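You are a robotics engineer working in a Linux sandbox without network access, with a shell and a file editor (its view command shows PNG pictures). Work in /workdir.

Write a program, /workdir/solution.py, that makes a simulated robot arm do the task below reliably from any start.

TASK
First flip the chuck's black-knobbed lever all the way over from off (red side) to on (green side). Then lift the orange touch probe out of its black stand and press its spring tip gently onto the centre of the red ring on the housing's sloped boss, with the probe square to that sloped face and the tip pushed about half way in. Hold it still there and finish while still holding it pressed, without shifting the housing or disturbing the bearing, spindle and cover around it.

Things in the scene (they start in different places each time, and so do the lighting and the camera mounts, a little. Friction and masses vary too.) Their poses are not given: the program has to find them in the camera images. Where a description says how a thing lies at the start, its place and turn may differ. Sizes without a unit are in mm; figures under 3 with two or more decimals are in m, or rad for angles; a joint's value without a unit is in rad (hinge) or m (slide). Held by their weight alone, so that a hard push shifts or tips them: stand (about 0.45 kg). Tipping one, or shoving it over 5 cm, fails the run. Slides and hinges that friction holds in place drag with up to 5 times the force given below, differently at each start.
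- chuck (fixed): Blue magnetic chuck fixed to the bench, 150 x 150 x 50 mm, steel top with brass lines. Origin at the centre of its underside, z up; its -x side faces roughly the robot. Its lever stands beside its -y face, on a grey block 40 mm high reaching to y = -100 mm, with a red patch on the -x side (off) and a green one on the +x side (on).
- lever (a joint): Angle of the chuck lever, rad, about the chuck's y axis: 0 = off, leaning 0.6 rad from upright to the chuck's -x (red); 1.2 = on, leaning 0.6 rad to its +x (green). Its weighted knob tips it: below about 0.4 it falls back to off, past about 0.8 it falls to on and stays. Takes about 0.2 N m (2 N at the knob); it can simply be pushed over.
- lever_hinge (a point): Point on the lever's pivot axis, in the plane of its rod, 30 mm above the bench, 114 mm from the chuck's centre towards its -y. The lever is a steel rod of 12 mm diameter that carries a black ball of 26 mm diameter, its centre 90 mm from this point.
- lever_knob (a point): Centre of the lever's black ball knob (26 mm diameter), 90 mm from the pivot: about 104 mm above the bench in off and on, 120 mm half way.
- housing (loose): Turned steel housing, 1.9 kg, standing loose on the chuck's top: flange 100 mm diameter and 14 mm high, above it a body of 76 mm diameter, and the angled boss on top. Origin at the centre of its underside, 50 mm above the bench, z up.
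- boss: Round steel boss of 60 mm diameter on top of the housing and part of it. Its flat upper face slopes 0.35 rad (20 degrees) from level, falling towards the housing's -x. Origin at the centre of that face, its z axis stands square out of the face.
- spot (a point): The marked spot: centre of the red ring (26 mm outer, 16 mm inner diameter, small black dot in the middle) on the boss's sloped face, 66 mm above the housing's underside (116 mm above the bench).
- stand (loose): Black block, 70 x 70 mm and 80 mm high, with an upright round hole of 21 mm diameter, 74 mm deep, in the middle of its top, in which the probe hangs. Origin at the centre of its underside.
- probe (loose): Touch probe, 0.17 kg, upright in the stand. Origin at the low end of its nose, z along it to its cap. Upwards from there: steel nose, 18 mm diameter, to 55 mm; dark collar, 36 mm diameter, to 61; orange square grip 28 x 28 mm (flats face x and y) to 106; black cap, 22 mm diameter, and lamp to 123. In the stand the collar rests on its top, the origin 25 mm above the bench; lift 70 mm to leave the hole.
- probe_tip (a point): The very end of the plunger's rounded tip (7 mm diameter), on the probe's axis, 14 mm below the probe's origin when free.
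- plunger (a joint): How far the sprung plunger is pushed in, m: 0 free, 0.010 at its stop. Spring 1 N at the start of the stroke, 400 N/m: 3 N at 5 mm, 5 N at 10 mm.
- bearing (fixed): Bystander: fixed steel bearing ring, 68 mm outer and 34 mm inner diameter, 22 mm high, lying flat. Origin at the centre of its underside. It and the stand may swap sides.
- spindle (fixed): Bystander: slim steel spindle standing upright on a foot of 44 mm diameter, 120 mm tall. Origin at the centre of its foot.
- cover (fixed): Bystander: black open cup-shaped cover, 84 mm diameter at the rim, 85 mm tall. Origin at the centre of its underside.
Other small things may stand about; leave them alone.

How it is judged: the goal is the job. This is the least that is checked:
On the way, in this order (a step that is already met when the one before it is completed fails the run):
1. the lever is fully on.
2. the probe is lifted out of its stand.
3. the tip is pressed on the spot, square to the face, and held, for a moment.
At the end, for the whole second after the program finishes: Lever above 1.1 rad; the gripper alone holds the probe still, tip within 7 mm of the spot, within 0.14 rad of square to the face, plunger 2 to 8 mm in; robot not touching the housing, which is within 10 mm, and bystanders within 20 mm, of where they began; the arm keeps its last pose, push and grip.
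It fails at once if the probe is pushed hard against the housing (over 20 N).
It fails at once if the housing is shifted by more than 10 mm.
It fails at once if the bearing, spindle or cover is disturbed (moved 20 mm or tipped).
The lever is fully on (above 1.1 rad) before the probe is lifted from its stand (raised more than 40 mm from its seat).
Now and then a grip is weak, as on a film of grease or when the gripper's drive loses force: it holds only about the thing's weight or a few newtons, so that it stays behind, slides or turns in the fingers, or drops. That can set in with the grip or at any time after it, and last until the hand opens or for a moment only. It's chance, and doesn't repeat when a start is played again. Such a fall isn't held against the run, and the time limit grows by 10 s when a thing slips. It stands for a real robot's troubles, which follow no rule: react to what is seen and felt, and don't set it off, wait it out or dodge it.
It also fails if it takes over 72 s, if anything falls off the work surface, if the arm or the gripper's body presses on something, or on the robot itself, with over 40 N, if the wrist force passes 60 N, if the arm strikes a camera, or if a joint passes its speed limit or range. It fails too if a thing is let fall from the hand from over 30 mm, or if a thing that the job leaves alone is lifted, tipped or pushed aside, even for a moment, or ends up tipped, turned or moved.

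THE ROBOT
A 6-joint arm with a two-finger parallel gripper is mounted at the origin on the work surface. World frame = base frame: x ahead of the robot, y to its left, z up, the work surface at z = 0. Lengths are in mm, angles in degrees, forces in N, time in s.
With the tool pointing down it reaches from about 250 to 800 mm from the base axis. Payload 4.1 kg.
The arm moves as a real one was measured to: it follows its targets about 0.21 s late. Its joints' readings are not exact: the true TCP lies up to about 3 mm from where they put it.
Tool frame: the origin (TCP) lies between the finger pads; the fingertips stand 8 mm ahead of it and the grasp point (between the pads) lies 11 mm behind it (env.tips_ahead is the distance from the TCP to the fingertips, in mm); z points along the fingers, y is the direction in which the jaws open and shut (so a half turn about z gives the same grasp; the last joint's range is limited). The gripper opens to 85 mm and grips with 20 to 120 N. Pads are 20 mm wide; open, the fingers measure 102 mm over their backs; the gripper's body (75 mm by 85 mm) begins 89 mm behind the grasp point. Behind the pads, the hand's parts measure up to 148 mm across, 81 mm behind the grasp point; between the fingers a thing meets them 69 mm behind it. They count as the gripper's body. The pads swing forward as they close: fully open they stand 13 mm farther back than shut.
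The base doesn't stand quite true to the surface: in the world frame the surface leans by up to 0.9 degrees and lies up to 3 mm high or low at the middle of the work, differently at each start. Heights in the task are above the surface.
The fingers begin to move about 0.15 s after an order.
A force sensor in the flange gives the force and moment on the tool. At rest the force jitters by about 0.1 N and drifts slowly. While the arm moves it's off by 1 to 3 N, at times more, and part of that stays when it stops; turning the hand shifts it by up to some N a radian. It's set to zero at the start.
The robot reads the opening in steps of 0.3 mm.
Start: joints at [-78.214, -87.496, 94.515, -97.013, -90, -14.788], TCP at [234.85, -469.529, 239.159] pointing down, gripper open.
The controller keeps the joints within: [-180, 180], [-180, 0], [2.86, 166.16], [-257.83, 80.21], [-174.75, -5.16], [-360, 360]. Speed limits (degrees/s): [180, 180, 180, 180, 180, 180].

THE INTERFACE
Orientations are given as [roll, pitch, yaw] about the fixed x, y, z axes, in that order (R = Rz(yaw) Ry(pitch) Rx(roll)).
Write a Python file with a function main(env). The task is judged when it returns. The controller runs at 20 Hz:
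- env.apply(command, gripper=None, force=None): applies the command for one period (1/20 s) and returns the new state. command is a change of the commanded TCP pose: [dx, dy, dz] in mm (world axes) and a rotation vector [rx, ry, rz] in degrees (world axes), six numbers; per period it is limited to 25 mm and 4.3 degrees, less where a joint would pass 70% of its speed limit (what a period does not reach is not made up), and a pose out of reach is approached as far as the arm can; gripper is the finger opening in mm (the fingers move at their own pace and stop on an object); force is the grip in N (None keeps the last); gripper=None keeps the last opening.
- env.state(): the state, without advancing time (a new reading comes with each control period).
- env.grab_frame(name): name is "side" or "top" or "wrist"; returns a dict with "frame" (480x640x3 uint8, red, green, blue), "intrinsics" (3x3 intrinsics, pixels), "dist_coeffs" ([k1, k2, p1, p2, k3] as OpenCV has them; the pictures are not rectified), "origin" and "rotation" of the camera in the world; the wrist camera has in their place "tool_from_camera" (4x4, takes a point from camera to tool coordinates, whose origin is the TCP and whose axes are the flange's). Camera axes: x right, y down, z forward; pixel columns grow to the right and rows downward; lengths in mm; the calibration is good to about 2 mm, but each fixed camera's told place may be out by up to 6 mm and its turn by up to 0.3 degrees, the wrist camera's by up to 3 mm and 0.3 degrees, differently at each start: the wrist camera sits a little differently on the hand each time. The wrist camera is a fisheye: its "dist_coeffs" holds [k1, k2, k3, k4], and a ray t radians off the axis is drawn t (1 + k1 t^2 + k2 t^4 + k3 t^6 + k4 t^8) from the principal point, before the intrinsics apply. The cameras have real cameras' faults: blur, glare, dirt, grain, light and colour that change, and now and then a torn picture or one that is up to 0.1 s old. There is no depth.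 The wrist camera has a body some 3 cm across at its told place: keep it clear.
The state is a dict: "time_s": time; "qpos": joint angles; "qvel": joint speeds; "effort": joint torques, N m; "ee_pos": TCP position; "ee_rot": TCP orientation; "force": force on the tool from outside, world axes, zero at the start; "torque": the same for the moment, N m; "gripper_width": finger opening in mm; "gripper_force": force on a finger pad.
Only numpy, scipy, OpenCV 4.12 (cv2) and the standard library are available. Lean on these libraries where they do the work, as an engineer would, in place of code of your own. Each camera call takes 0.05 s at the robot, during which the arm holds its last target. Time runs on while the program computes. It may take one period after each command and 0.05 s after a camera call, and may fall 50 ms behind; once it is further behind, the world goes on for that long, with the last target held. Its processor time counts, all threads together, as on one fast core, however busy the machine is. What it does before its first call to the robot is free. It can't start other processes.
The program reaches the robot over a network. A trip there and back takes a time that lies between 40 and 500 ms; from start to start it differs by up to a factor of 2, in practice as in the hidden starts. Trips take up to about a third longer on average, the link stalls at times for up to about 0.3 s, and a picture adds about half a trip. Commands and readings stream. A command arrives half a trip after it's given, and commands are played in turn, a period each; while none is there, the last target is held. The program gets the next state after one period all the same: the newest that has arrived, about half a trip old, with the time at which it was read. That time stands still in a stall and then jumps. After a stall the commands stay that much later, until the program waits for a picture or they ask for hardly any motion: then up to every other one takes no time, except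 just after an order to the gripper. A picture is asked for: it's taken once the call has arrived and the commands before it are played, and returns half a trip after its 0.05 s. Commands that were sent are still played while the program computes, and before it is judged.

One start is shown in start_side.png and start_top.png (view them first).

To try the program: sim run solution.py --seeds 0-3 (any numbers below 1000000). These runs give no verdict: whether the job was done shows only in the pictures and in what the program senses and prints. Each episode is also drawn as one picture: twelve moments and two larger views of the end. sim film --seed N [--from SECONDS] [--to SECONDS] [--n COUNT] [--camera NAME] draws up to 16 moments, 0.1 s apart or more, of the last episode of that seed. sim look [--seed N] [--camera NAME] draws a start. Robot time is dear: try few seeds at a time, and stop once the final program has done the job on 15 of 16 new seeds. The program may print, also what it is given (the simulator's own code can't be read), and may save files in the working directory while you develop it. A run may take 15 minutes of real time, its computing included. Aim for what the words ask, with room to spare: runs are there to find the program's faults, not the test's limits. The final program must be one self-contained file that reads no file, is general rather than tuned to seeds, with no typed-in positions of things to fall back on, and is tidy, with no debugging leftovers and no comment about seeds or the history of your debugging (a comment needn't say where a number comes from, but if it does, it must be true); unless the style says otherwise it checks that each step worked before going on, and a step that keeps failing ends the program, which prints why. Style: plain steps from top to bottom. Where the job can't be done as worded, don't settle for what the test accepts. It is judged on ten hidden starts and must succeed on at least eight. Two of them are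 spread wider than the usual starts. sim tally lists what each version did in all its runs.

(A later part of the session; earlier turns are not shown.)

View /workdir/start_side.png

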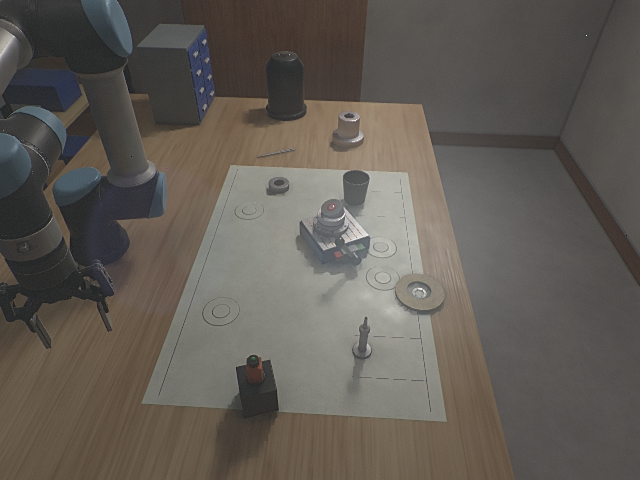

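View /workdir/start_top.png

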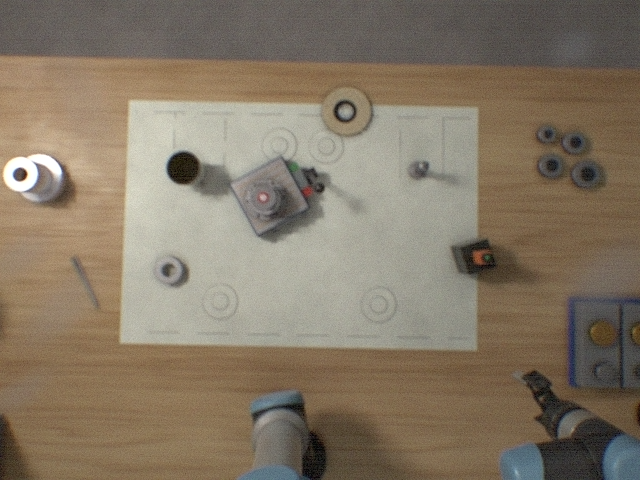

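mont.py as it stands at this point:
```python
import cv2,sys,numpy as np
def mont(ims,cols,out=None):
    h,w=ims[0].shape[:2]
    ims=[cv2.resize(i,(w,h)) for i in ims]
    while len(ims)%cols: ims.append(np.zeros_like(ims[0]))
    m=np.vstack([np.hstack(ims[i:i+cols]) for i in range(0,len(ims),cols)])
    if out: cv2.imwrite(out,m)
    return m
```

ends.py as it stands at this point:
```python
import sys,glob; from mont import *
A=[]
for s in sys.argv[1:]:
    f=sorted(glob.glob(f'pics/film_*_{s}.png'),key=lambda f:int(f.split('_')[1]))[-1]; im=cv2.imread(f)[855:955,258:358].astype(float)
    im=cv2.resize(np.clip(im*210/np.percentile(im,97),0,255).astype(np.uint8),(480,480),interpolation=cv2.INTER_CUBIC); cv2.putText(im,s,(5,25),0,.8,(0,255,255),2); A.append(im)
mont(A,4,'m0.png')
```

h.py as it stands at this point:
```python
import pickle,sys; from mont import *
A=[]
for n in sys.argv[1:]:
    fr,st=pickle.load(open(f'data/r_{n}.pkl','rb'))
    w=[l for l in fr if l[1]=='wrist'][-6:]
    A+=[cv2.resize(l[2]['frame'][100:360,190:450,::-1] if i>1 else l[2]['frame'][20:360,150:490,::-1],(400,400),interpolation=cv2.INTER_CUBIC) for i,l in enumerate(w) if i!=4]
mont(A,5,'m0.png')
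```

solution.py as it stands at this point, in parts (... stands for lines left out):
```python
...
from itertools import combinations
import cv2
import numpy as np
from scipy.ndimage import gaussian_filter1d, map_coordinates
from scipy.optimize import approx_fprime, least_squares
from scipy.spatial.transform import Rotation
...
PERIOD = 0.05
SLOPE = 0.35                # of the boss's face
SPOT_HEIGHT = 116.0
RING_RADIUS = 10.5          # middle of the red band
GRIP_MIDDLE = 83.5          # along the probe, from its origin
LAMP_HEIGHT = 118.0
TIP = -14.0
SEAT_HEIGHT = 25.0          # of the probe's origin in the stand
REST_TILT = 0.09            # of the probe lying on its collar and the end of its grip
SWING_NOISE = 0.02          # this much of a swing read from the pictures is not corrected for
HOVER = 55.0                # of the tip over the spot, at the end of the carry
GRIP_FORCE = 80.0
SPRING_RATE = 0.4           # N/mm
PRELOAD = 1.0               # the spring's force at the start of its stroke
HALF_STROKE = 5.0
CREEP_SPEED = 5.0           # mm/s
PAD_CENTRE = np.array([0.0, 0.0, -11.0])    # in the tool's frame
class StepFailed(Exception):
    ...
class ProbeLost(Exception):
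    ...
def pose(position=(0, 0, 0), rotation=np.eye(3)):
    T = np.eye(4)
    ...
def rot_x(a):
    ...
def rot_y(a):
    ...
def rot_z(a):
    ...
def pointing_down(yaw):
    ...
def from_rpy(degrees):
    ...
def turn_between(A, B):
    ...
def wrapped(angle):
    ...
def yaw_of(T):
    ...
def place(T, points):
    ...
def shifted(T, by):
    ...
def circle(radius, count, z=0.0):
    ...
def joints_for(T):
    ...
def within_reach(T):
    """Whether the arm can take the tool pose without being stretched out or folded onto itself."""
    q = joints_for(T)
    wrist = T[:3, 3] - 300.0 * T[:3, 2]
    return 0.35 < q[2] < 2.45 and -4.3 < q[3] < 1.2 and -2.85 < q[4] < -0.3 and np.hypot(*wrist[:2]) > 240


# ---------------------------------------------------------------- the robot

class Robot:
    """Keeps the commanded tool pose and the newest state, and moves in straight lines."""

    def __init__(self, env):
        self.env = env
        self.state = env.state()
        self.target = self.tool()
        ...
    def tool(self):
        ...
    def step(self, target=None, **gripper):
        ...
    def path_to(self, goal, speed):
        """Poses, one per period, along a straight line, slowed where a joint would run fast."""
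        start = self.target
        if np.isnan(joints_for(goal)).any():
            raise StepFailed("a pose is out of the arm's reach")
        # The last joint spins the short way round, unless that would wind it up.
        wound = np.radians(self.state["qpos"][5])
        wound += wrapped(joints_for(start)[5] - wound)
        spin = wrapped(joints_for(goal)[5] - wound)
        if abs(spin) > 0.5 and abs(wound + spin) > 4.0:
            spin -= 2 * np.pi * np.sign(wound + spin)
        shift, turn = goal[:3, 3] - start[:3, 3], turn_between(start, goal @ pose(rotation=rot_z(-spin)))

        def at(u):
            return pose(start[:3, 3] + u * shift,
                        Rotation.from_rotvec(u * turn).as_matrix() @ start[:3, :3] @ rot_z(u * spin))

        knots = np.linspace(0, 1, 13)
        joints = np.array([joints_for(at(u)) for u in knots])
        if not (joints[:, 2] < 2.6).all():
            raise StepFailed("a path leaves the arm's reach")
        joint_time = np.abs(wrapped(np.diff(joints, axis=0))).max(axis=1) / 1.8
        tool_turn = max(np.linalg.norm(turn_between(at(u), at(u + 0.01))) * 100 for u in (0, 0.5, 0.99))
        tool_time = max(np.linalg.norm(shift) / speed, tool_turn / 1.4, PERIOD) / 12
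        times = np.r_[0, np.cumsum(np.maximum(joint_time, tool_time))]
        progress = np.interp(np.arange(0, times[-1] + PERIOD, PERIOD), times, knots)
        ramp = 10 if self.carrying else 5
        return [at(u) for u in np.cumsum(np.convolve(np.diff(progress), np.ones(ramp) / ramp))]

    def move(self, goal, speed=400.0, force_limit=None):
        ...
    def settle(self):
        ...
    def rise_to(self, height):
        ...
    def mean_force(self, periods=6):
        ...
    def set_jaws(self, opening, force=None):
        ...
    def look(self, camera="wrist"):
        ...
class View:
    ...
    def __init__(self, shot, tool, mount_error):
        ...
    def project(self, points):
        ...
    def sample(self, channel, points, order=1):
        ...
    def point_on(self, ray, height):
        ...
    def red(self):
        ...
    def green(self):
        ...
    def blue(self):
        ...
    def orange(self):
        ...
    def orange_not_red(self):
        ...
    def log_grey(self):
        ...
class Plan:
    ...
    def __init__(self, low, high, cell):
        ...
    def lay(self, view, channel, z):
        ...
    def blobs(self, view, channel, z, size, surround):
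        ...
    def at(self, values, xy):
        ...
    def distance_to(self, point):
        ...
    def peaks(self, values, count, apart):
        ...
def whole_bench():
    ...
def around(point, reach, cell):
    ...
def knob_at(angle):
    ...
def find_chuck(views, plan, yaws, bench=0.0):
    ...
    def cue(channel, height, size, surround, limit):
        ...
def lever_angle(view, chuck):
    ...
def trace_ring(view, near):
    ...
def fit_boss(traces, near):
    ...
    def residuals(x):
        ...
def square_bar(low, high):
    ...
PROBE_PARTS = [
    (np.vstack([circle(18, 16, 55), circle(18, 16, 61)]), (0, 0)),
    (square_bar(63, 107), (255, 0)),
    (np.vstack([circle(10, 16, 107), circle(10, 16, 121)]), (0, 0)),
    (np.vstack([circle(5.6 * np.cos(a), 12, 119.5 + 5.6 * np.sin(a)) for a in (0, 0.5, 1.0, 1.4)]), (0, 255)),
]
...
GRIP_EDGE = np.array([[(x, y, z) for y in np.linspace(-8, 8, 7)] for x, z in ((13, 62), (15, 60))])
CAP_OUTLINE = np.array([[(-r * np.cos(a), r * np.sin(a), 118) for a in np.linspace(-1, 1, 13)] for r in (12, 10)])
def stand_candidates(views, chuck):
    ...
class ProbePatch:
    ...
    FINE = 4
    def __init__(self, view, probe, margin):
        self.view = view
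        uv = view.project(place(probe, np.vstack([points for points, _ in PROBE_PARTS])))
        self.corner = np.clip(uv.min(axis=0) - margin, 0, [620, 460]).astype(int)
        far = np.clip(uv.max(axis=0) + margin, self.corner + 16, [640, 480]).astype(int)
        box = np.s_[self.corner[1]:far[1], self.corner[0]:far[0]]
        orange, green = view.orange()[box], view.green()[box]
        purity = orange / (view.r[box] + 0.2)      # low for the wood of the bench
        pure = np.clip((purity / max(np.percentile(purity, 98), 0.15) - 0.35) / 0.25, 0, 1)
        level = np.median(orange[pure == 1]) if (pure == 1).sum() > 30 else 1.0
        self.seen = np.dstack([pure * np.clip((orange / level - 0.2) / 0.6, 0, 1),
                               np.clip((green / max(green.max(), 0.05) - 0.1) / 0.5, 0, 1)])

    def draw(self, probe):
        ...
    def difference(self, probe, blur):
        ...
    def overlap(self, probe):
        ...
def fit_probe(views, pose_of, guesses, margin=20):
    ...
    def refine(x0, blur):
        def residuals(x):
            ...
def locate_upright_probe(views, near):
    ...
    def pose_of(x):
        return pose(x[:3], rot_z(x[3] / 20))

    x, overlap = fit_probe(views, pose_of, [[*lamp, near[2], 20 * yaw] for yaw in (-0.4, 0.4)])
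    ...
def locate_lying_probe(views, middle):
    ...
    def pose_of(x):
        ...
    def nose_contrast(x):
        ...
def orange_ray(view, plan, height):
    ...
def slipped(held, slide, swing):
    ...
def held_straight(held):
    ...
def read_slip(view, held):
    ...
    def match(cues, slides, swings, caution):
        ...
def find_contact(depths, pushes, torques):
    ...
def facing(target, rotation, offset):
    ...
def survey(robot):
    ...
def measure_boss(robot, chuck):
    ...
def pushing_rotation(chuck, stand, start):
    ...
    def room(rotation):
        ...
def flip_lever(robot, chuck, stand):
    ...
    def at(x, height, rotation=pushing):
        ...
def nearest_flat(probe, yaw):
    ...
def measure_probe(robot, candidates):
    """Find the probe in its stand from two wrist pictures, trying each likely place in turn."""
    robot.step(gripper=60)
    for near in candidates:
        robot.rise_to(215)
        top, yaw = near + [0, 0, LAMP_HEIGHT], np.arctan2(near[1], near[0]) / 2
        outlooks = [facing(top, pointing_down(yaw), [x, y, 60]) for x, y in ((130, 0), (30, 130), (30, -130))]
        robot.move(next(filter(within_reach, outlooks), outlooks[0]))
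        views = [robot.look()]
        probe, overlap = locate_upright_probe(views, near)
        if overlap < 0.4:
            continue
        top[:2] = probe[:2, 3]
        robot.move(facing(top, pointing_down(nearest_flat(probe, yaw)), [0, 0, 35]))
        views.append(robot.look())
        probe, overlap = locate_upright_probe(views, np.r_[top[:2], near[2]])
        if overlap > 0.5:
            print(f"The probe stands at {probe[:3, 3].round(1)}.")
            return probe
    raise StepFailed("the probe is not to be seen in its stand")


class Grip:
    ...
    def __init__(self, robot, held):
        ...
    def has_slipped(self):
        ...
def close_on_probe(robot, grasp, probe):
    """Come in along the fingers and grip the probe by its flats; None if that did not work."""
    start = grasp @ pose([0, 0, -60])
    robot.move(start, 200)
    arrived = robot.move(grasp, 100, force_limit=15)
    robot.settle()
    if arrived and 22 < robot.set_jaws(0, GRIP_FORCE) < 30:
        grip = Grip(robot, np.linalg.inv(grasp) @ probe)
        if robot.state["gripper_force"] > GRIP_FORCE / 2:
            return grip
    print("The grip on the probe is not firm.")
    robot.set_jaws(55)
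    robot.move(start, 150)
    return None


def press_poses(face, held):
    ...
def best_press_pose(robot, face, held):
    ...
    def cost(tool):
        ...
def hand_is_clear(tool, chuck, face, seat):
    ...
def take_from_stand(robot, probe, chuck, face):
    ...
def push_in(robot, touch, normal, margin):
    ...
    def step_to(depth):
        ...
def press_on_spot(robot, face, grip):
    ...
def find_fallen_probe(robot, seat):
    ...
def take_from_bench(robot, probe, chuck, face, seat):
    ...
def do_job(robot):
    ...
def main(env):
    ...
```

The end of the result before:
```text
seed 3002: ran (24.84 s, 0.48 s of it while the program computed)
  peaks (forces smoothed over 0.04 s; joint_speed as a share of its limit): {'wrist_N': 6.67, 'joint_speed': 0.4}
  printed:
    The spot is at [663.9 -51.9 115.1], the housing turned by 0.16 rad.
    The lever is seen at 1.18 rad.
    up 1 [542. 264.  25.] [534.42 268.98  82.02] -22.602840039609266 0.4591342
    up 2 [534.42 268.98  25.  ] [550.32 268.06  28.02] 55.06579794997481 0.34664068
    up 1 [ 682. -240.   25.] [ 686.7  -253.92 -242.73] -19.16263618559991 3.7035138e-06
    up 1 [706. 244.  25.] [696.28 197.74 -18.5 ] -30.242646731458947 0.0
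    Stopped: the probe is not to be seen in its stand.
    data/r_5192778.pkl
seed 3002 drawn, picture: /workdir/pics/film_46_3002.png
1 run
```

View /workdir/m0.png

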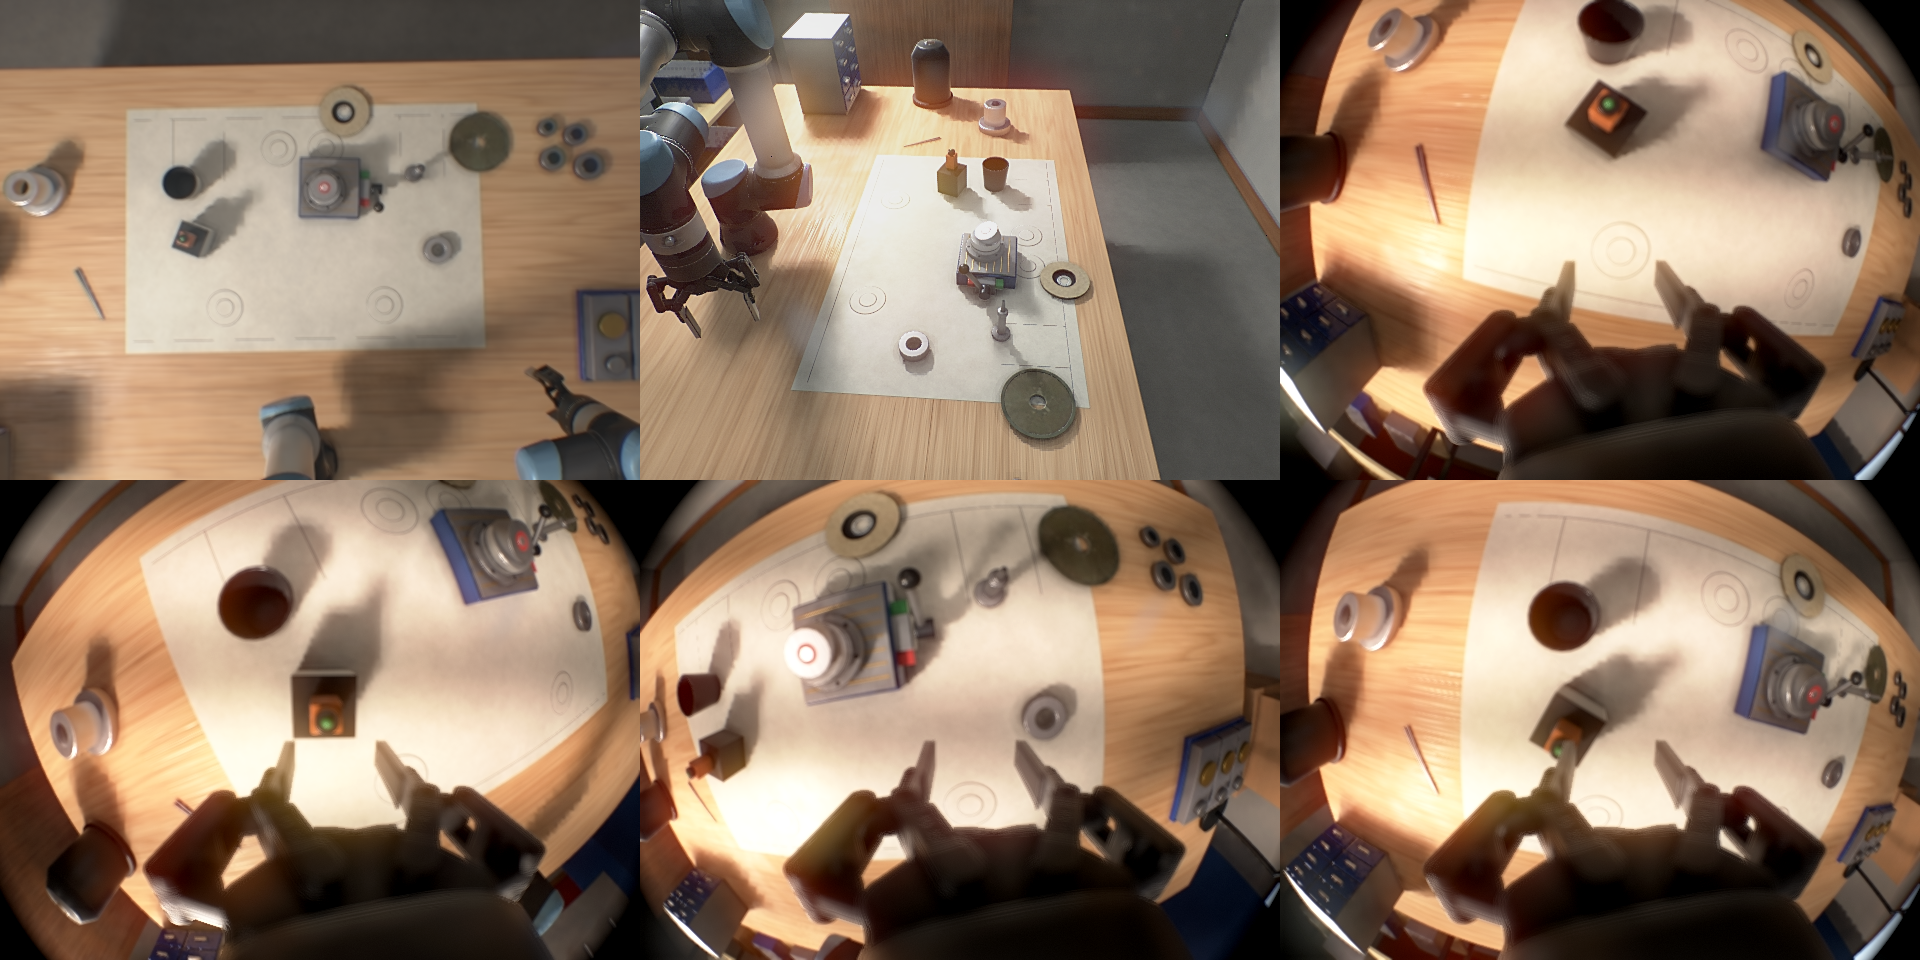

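```bash
cd /workdir; cp solution.py old.py; python3 - <<'E'
s=open('solution.py').read()
a=s.index("        orange, green = view.orange()[box]"); b=s.index("        self.seen =")
s=s[:a]+'''        # Glare lays a tinted veil over the picture; the darkest parts show its colour.
        grey = (view.r + view.g + view.b)[box]
        darkest = grey <= np.percentile(grey, 10)
        orange, green, red = (c[box] - np.median(c[box][darkest]) for c in (view.orange(), view.green(), view.r))
        purity = orange / (red.clip(0) + 0.25)      # low for the wood of the bench
        pure = np.clip((purity / max(np.percentile(purity, 98), 0.1) - 0.35) / 0.25, 0, 1)
        level = np.median(orange[pure == 1]) if (pure == 1).sum() > 30 else 1.0
'''+s[b:]
s=s.replace('''        return pose(x[:3], rot_z(x[3] / 20))

    x, overlap = fit_probe(views, pose_of, [[*lamp, near[2], 20 * yaw] for yaw in (-0.4, 0.4)])''','''        return pose([x[0], x[1], near[2] + x[3:].sum()], rot_z(x[2] / 20))

    height_change = [0] if len(views) > 1 else []      # one picture cannot tell the height
    x, overlap = fit_probe(views, pose_of, [[*lamp, 20 * yaw, *height_change] for yaw in (-0.4, 0.4)])''')
open('solution.py','w').write(s)
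E
cat > t11.py <<'E'
import pickle,glob,time; import solution as N, old as O; from solution import *; from mont import mont
np.set_printoptions(precision=1,suppress=True,linewidth=170)
def V(l,m=np.zeros(3)): return View(l[2],pose(l[3]['ee_pos'],from_rpy(l[3]['ee_rot'])),m)
A=[]
for f in sorted(glob.glob('data/r_*')):
    fr,st=pickle.load(open(f,'rb')); vs=[V(l) for l in fr[:2]]
    c,s=find_chuck(vs,whole_bench(),np.radians(np.arange(-90,91,2))); near=place(c,[0,0,116]); S=stand_candidates(vs,c)
    W=[l for l in fr if l[1]=='wrist']; B=[l for l in W[:4] if l[3]['gripper_width']>50 and np.linalg.norm(l[3]['ee_pos']-near)<90]
    tr=[(V(l),*trace_ring(V(l),near)) for l in B]; tr=[t for t in tr if len(t[1])>=24 and t[2]>.08]
    face,m,e=fit_boss(tr,near); P=[V(l,m) for l in W[len(B)+1:len(B)+3]]
    p1,o1=N.locate_upright_probe(P[:1],S[0]); p,o=N.locate_upright_probe(P,np.r_[p1[:2,3],25]); q,oq=O.locate_upright_probe(P,S[0])
    print(f[7:14],round(o1,2),round(o,2),round(oq,2),p[:3,3]-q[:3,3],np.round(np.degrees([wrapped(4*(yaw_of(p)-yaw_of(k)))/4 for k in (q,p1)]),1))
    for v in P:
        Q=ProbePatch(v,p,20); d=Q.draw(p); A.append(cv2.resize(np.dstack([d.max(2),d.max(2),Q.seen.max(2)])*255,(160,160)).astype(np.uint8))
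mont(A,10,'m1.png')
for n,i,mid in ((5035101,-5,[356,-198,14]),(5219115,-5,[342,49,14]),(5448797,-2,[533,3,20]),(5500935,-6,[578,174,18])):
    W=[l for l in pickle.load(open(f'data/r_{n}.pkl','rb'))[0] if l[1]=='wrist']; P=[V(W[i]),V(W[i+1])]
    for M in (N,O): p,o=M.locate_lying_probe(P,np.array(mid,float)); print(n,place(p,[0,0,83.5]),place(p,[0,0,-14]),round(o,2))
E
OMP_NUM_THREADS=1 python3 t11.py
```

View /workdir/m1.png

```text
Traceback (most recent call last):
  File "/workdir/t11.py", line 11, in <module>
    p1,o1=N.locate_upright_probe(P[:1],S[0]); p,o=N.locate_upright_probe(P,np.r_[p1[:2,3],25]); q,oq=O.locate_upright_probe(P,S[0])
          ~~~~~~~~~~~~~~~~~~~~~~^^^^^^^^^^^^
  File "/workdir/solution.py", line 524, in locate_upright_probe
    x, overlap = fit_probe(views, pose_of, [[*lamp, 20 * yaw, *height_change] for yaw in (-0.4, 0.4)])
                 ~~~~~~~~~^^^^^^^^^^^^^^^^^^^^^^^^^^^^^^^^^^^^^^^^^^^^^^^^^^^^^^^^^^^^^^^^^^^^^^^^^^^^
  File "/workdir/solution.py", line 502, in fit_probe
    patches = [ProbePatch(view, pose_of(guesses[0]), margin) for view in views]
                                ~~~~~~~^^^^^^^^^^^^
  File "/workdir/solution.py", line 521, in pose_of
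    return pose([x[0], x[1], near[2] + x[3:].sum()], rot_z(x[2] / 20))
                                       ^^^^^^^^^
AttributeError: 'list' object has no attribute 'sum'
```

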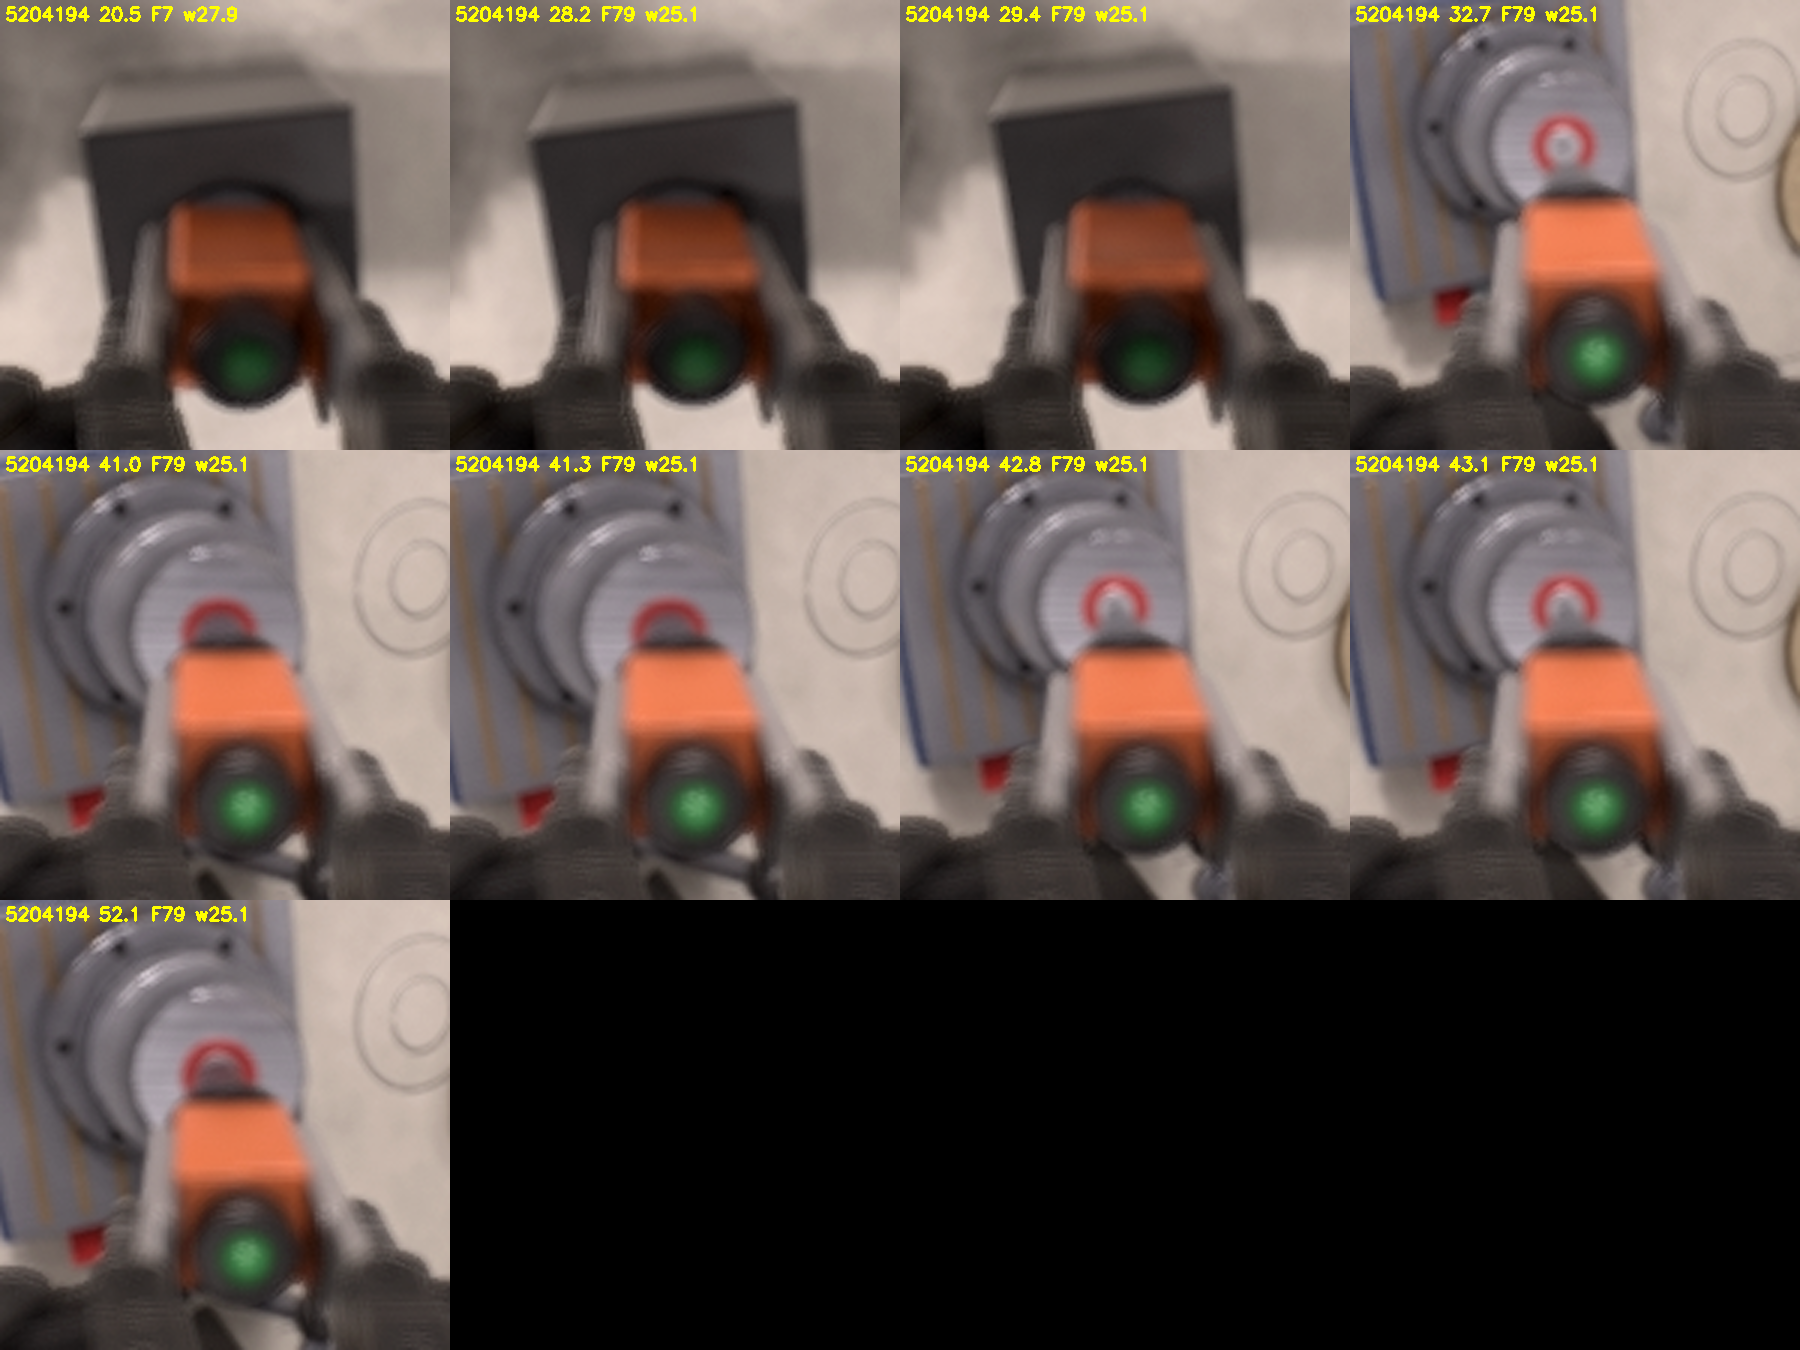

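```bash
cd /workdir; sed -i 's/x\[3:\].sum()/sum(x[3:])/' solution.py; OMP_NUM_THREADS=1 python3 t11.py
```

View /workdir/m1.png

```text
4875115 0.76 0.75 0.76 [0.1 0.  0.7] [ 0.6 -1.8]
4990329 0.81 0.78 0.79 [ 0.1 -0.   0.1] [ 0.9 -2.6]
5035101 0.67 0.65 0.64 [-0.  -0.1 -0.9] [1.2 0.1]
5050508 0.78 0.75 0.75 [0.1 0.  0.3] [-2.4 -1.4]
5066773 0.78 0.77 0.77 [-0.   0.   0.2] [ 1.1 -0.3]
5075745 0.76 0.76 0.7 [ 0.2 -0.1  1.1] [-1.1 -2.6]
5086510 0.71 0.7 0.7 [-0.   0.   0.6] [-0.3 -1.2]
5097992 0.84 0.79 0.76 [-0.   0.  -0.1] [ 0.1 -3.9]
5117578 0.82 0.78 0.79 [0.  0.1 0.7] [ 0.2 -2. ]
5152279 0.71 0.71 0.7 [-0.  -0.  -0.9] [0.3 1.7]
5192778 0.73 0.69 0.35 [-0.2  0.4 -3.2] [12.7  1.3]
5204194 0.79 0.78 0.78 [-0. -0.  0.] [-0.2 -2.1]
5219115 0.77 0.76 0.76 [-0.  0.  0.] [ 0.4 -2.1]
5226741 0.82 0.8 0.81 [-0.1  0.   1.2] [-0.2  0.9]
5250337 0.77 0.77 0.73 [-0.1 -0.  -1.2] [-0.4 -0.1]
5267761 0.79 0.77 0.78 [-0.  -0.   0.5] [-0.8 -2. ]
5369012 0.75 0.68 0.66 [0.1 0.  0.1] [-0.1  1.3]
5372893 0.74 0.64 0.59 [ 0.  -0.1  1.9] [-0.7 -0.3]
5380355 0.78 0.77 0.78 [0.1 0.1 0.4] [-0.   1.1]
5448797 0.79 0.79 0.79 [-0. -0.  0.] [-0.2 -1.5]
5493270 0.78 0.77 0.77 [ 0.2 -0.   0.1] [-0.4 -0.6]
5500935 0.66 0.67 0.62 [-0.   0.  -0.1] [0.7 6.1]
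5035101 [ 356.8 -195.    13.2] [ 259.7 -196.1   22. ] 0.32
5035101 [ 356.4 -195.2   12.7] [ 259.4 -190.6   21.5] 0.73
5219115 [340.9  48.3  14.6] [298.1 135.4  23.3] 0.34
5219115 [341.   48.2  14.3] [300.3 136.4  23. ] 0.88
5448797 [534.4   1.6  20.7] [441.8  31.   29.5] 0.33
5448797 [534.8   1.4  20.2] [443.4  34.2  29. ] 0.86
5500935 [579.1 173.4  15. ] [518.4 249.2  23.8] 0.24
5500935 [578.9 173.4  17.2] [515.7 247.1  26. ] 0.88
```

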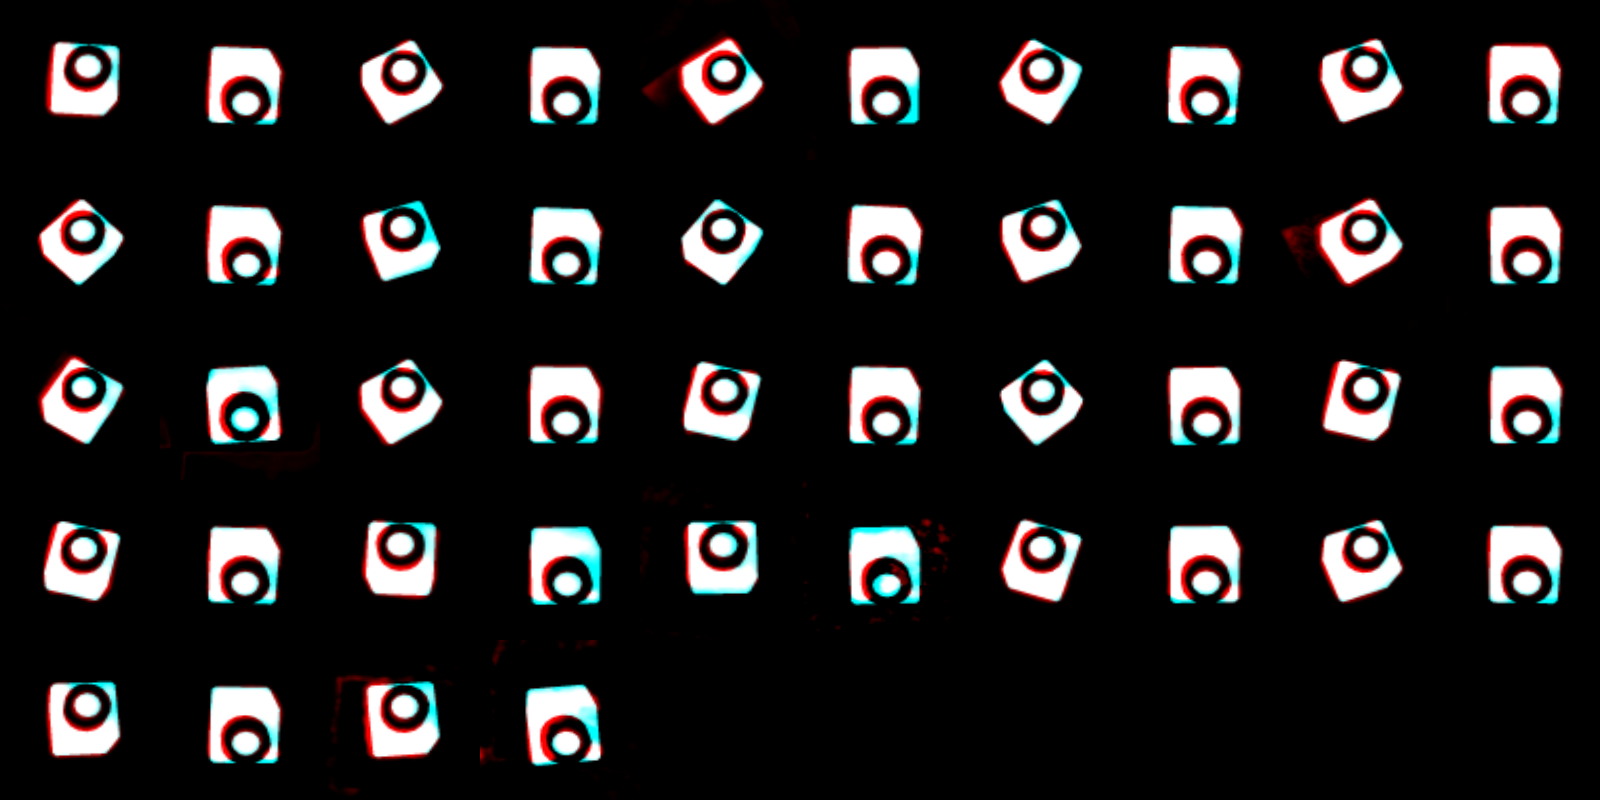

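```bash
cd /workdir; python3 - <<'E'
s=open('solution.py').read()
s=s.replace("darkest = grey <= np.percentile(grey, 10)","darkest = grey <= np.percentile(grey, 4)")
s=s.replace('''        orange, green, red = (c[box] - np.median(c[box][darkest]) for c in (view.orange(), view.green(), view.r))
''','''        orange, red = (c[box] - np.median(c[box][darkest]) for c in (view.orange(), view.r))
        green = view.green()[box] - np.percentile(view.green()[box], 80)
''')
s=s.replace('''trying each likely place in turn."""
    robot.step(gripper=60)
    for near in candidates:
        robot.rise_to(215)
        top, yaw = near + [0, 0, LAMP_HEIGHT], np.arctan2(near[1], near[0]) / 2
''','''trying each likely place in turn."""
    robot.step(gripper=60)
    # The likeliest place gets a second try, from another side.
    for near, turn in [(candidates[0], 0)] + [(near, np.pi / 2) for near in candidates]:
        robot.rise_to(215)
        top, yaw = near + [0, 0, LAMP_HEIGHT], np.arctan2(near[1], near[0]) / 2 + turn
''')
s=s.replace("if overlap > 0.5:\n            print(f\"The probe stands","if overlap > 0.5 and abs(probe[2, 3] - SEAT_HEIGHT) < 15:\n            print(f\"The probe stands")
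open('solution.py','w').write(s)
E
OMP_NUM_THREADS=1 python3 t11.py
```

```text
4875115 0.77 0.75 0.76 [0.1 0.  0.4] [ 0.2 -2.6]
4990329 0.81 0.79 0.79 [ 0.1 -0.1 -0.1] [ 1.  -0.9]
5035101 0.69 0.67 0.64 [ 0.   0.  -0.5] [1.1 1.4]
5050508 0.79 0.76 0.75 [ 0.1 -0.1  0. ] [ 0.1 -1.5]
5066773 0.78 0.78 0.77 [-0.  -0.  -0.2] [-0.1 -1.6]
5075745 0.76 0.75 0.7 [ 0.1 -0.1  0.6] [-1.4 -1.9]
5086510 0.71 0.71 0.7 [0.1 0.  0.6] [0.4 0.4]
5097992 0.84 0.78 0.76 [-0.1  0.  -0.2] [-0.3 -4.3]
5117578 0.82 0.78 0.79 [-0.   0.1  0.4] [ 0.9 -1.8]
5152279 0.72 0.71 0.7 [-0.  -0.1 -0.5] [0.6 0.4]
5192778 0.73 0.71 0.35 [-0.3  0.5 -4.2] [12.9  2.6]
5204194 0.8 0.78 0.78 [0.  0.  0.4] [-0.4 -1.4]
5219115 0.77 0.76 0.76 [ 0. -0.  0.] [ 0.3 -1.8]
5226741 0.82 0.81 0.81 [-0.1  0.1  0.9] [-0.3  1.2]
5250337 0.77 0.77 0.73 [-0.1 -0.  -0.7] [-0.8 -0.4]
5267761 0.79 0.77 0.78 [-0.  -0.   0.3] [-0.4 -3.1]
5369012 0.75 0.68 0.66 [ 0.  -0.  -0.2] [-0.4  1.5]
5372893 0.75 0.64 0.59 [ 0.1 -0.2  1.8] [-0.3 -0.3]
5380355 0.78 0.77 0.78 [ 0.   0.  -0.1] [-0.7  0.5]
5448797 0.79 0.79 0.79 [0.  0.  0.3] [ 0.3 -1.7]
5493270 0.78 0.77 0.77 [ 0.1 -0.   0.4] [ 0.2 -0.2]
5500935 0.64 0.65 0.62 [-0.1 -0.  -0.3] [0.4 6. ]
5035101 [ 356.6 -194.8   12.5] [ 259.5 -191.8   21.3] 0.75
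5035101 [ 356.4 -195.2   12.7] [ 259.4 -190.6   21.5] 0.73
5219115 [340.7  48.8  13.7] [300.  137.   22.5] 0.79
5219115 [341.   48.2  14.3] [300.3 136.4  23. ] 0.88
5448797 [534.6   1.4  20.2] [442.7  32.8  29. ] 0.84
5448797 [534.8   1.4  20.2] [443.4  34.2  29. ] 0.86
5500935 [578.9 173.8  15. ] [519.4 250.5  23.8] 0.83
5500935 [578.9 173.4  17.2] [515.7 247.1  26. ] 0.88
```

```bash
cd /workdir; cat solution.py harness.py inject.py > devi.py; sim run solution.py --seeds 3002 | grep -v drawn; sim run devi.py --seeds 6,103| grep -v drawn; python3 ends.py 3002 6 103
```

View /workdir/m0.png

```text
seed 3002: ran (35.63 s, 0.49 s of it while the program computed)
  peaks (forces smoothed over 0.04 s; joint_speed as a share of its limit): {'wrist_N': 6.67, 'joint_speed': 0.4}
  printed:
    The spot is at [663.9 -51.9 115.1], the housing turned by 0.16 rad.
    The lever is seen at 1.18 rad.
    The probe stands at [550.1 268.6  22.1].
    The tip touched +1.1 mm from the expected depth and pushes with 3.3 N.
    Done: the lever is on and the probe is held pressed on the spot.
1 run
seed 6: ran (44.08 s, 0.78 s of it while the program computed)
  peaks (forces smoothed over 0.04 s; joint_speed as a share of its limit): {'wrist_N': 7.7, 'joint_speed': 0.52}
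  printed:
    The spot is at [717.8 -10.9 116. ], the housing turned by -0.52 rad.
    The lever is seen at 1.17 rad.
    The probe stands at [450.8 473.   31.5].
    INJECT 29.8667 [465.73 443.04 253.86] 30
    The probe is lost: the fingers have shut on nothing.
    The probe lies at [621.7 143.6  39.1].
    Stopped: a path leaves the arm's reach.
    data/r_5500935.pkl
seed 103: ran (71.41 s, 1.26 s of it while the program computed)
  peaks (forces smoothed over 0.04 s; joint_speed as a share of its limit): {'wrist_N': 7.17, 'joint_speed': 0.57}
  printed:
    The spot is at [532.4  92.5 112.9], the housing turned by 0.41 rad.
    The lever is seen at 1.19 rad.
    The probe stands at [ 462.1 -421.9   20.4].
    The grip on the probe is not firm.
    The probe stands at [ 462.  -421.8   20.6].
    INJECT 31.9333 [ 469.2  -300.06  244.69] 110
    The probe is lost: the fingers have shut on nothing.
    The probe lies at [363.7 -16.8  20.8].
    The grip on the probe is not firm.
    The probe is lost: it could not be gripped where it lies.
    The probe lies at [364.4 -17.8  21.2].
    The tip touched +1.3 mm from the expected depth and pushes with 2.9 N.
    Done: the lever is on and the probe is held pressed on the spot.
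    data/r_5115097.pkl
2 run
```

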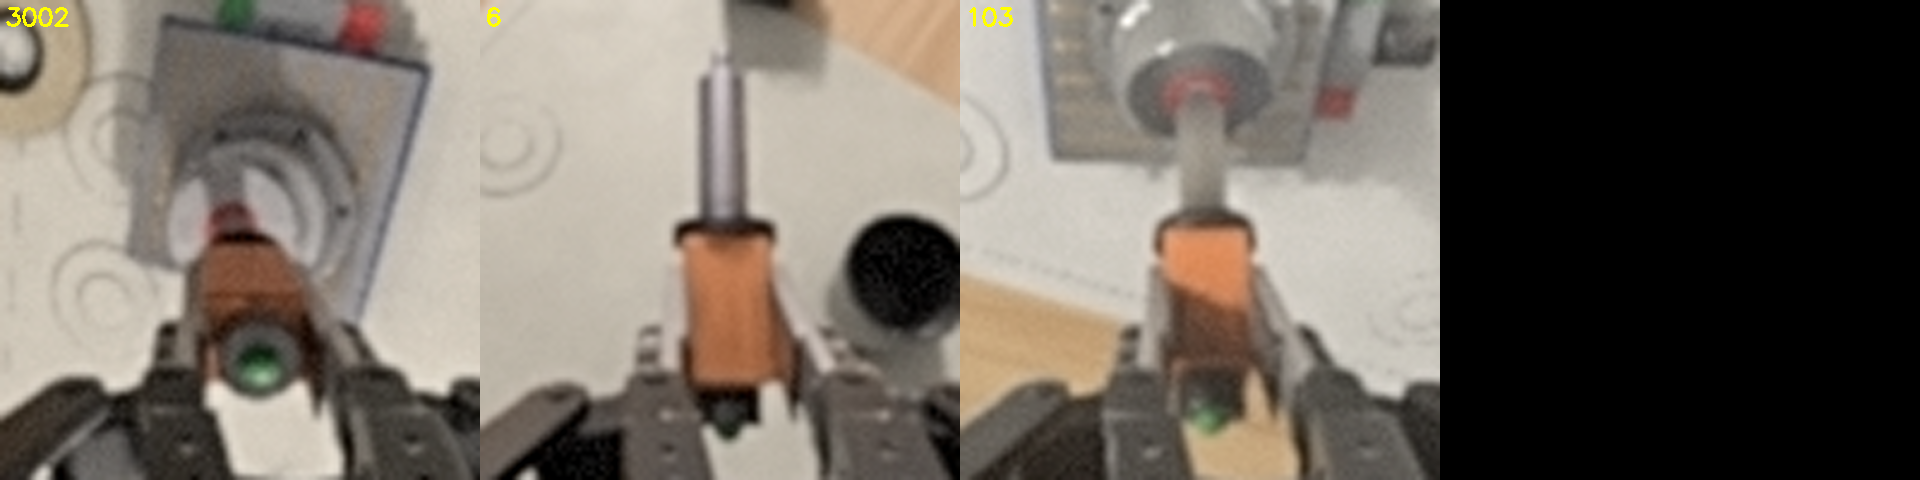

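```bash
cd /workdir; python3 - <<'E'
import pickle
for l in pickle.load(open('data/r_5115097.pkl','rb'))[0]:
    if 15<l[3]['gripper_width']<35: print(l[3]['time_s'],l[3]['gripper_width'],round(l[3]['gripper_force']))
s=open('solution.py').read()
a=s.index("        def at(u):\n            return pose(start"); b=s.index("        times = np.r_[0")
s=s[:a]+'''        inward = -np.r_[start[:2, 3] + goal[:2, 3], 0] / np.linalg.norm(start[:2, 3] + goal[:2, 3])

        def at(u):
            return pose(start[:3, 3] + u * shift + bow * np.sin(np.pi * u) * inward,
                        Rotation.from_rotvec(u * turn).as_matrix() @ start[:3, :3] @ rot_z(u * spin))

        knots = np.linspace(0, 1, 13)
        for bow in (0, 60, -60, 120, -120, 180):
            joints = np.array([joints_for(at(u)) for u in knots])
            if (joints[:, 2] < 2.6).all() and joints[:, 2].min() > 0.7 * joints[[0, -1], 2].min():
                break
        else:
            raise StepFailed("a path leaves the arm's reach")
        joint_time = np.abs(wrapped(np.diff(joints, axis=0))).max(axis=1) / 1.8
        tool_turn = max(np.linalg.norm(turn_between(at(u), at(u + 0.01))) * 100 for u in (0, 0.5, 0.99))
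        tool_time = max((np.linalg.norm(shift) + np.pi * abs(bow)) / speed, tool_turn / 1.4, PERIOD) / 12
'''+s[b:]
s=s.replace("rot_z(-spin)))\n\n        inward","rot_z(-spin)))\n        inward")
s=s.replace('''"""Poses, one per period, along a straight line, slowed where a joint would run fast."""''','''"""Poses, one per period, slowed where a joint would run fast.

        The path is straight unless it has to bow towards or away from the base to stay in reach.
        """''').replace(", and moves in straight lines.",", and moves the arm.")
a=s.index("    if arrived and 22 <"); b=s.index("    robot.move(start, 150)")
s=s[:a]+'''    for _ in range(2 if arrived else 0):
        on_flats = 22 < robot.set_jaws(0, GRIP_FORCE) < 30
        if on_flats:
            grip = Grip(robot, np.linalg.inv(grasp) @ probe)
            if robot.state["gripper_force"] > GRIP_FORCE / 2:
                return grip
        print("The grip on the probe is not firm.")
        robot.set_jaws(52)
        if not on_flats:
            break
'''+s[b:]
s=s.replace('''grip the probe by its flats; None if that did not work."""''','''grip the probe by its flats, again if the grip is soft; None if it fails."""''')
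open('solution.py','w').write(s)
E
cat > t12.py <<'E'
import pickle; from solution import *
fr,st=pickle.load(open('data/r_5500935.pkl','rb'))
class E:
    def state(s): return st[-1][2]
r=Robot(E()); r.carrying=True; r.target=shifted(r.target,[0,0,250-r.target[2,3]])
face=pose([717.8,-10.9,116],rot_z(-.52)@rot_y(-.35))
for lean in np.radians([45,30,15]):
    H=np.linalg.inv(facing(np.array([7,0,GRIP_MIDDLE+5]),(rot_y(np.pi/2-lean)@pointing_down(0)).T,PAD_CENTRE))
    P=r.path_to(shifted(best_press_pose(r,face,H),HOVER*face[:3,2]),300); q=np.degrees([joints_for(p) for p in P]); print(len(P),q[:,2].min(),np.abs((np.diff(q,axis=0)+180)%360-180).max()*20,min(place(p@H,[0,0,TIP])[2] for p in P))
E
python3 t12.py; awk 'length>120{print FILENAME": "FNR}' solution.py
cat solution.py harness.py inject.py > devi.py; sim run devi.py --seeds 6| grep -v drawn; python3 ends.py 6
```

View /workdir/m0.png

```text
21.125 27.92 5
28.5583 25.128 79
29.8333 25.128 79
43.075 27.222000000000005 15
56.275 24.081000000000003 81
60.65 24.081000000000003 80
70.0583 24.081000000000003 80
49 27.716315959167048 78.91164884403565 167.4796054316738
43 36.00892591521136 75.9927837785159 161.65430318820725
58 54.226384076026584 67.66457765438247 167.66549920660586
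seed 6: ran (57.22 s, 0.87 s of it while the program computed)
  peaks (forces smoothed over 0.04 s; joint_speed as a share of its limit): {'wrist_N': 7.87, 'joint_speed': 0.57}
  printed:
    The spot is at [717.8 -10.9 116.1], the housing turned by -0.49 rad.
    The lever is seen at 1.17 rad.
    The probe stands at [450.7 472.8  31.9].
    INJECT 29.8667 [465.53 442.88 254.17] 30
    The probe is lost: the fingers have shut on nothing.
    The probe lies at [575.4 153.4  37.7].
    The probe has slid -4 mm and swung 0.00 rad in the fingers.
    The tip touched +0.3 mm from the expected depth and pushes with 3.3 N.
    Done: the lever is on and the probe is held pressed on the spot.
    data/r_5500935.pkl
1 run
```

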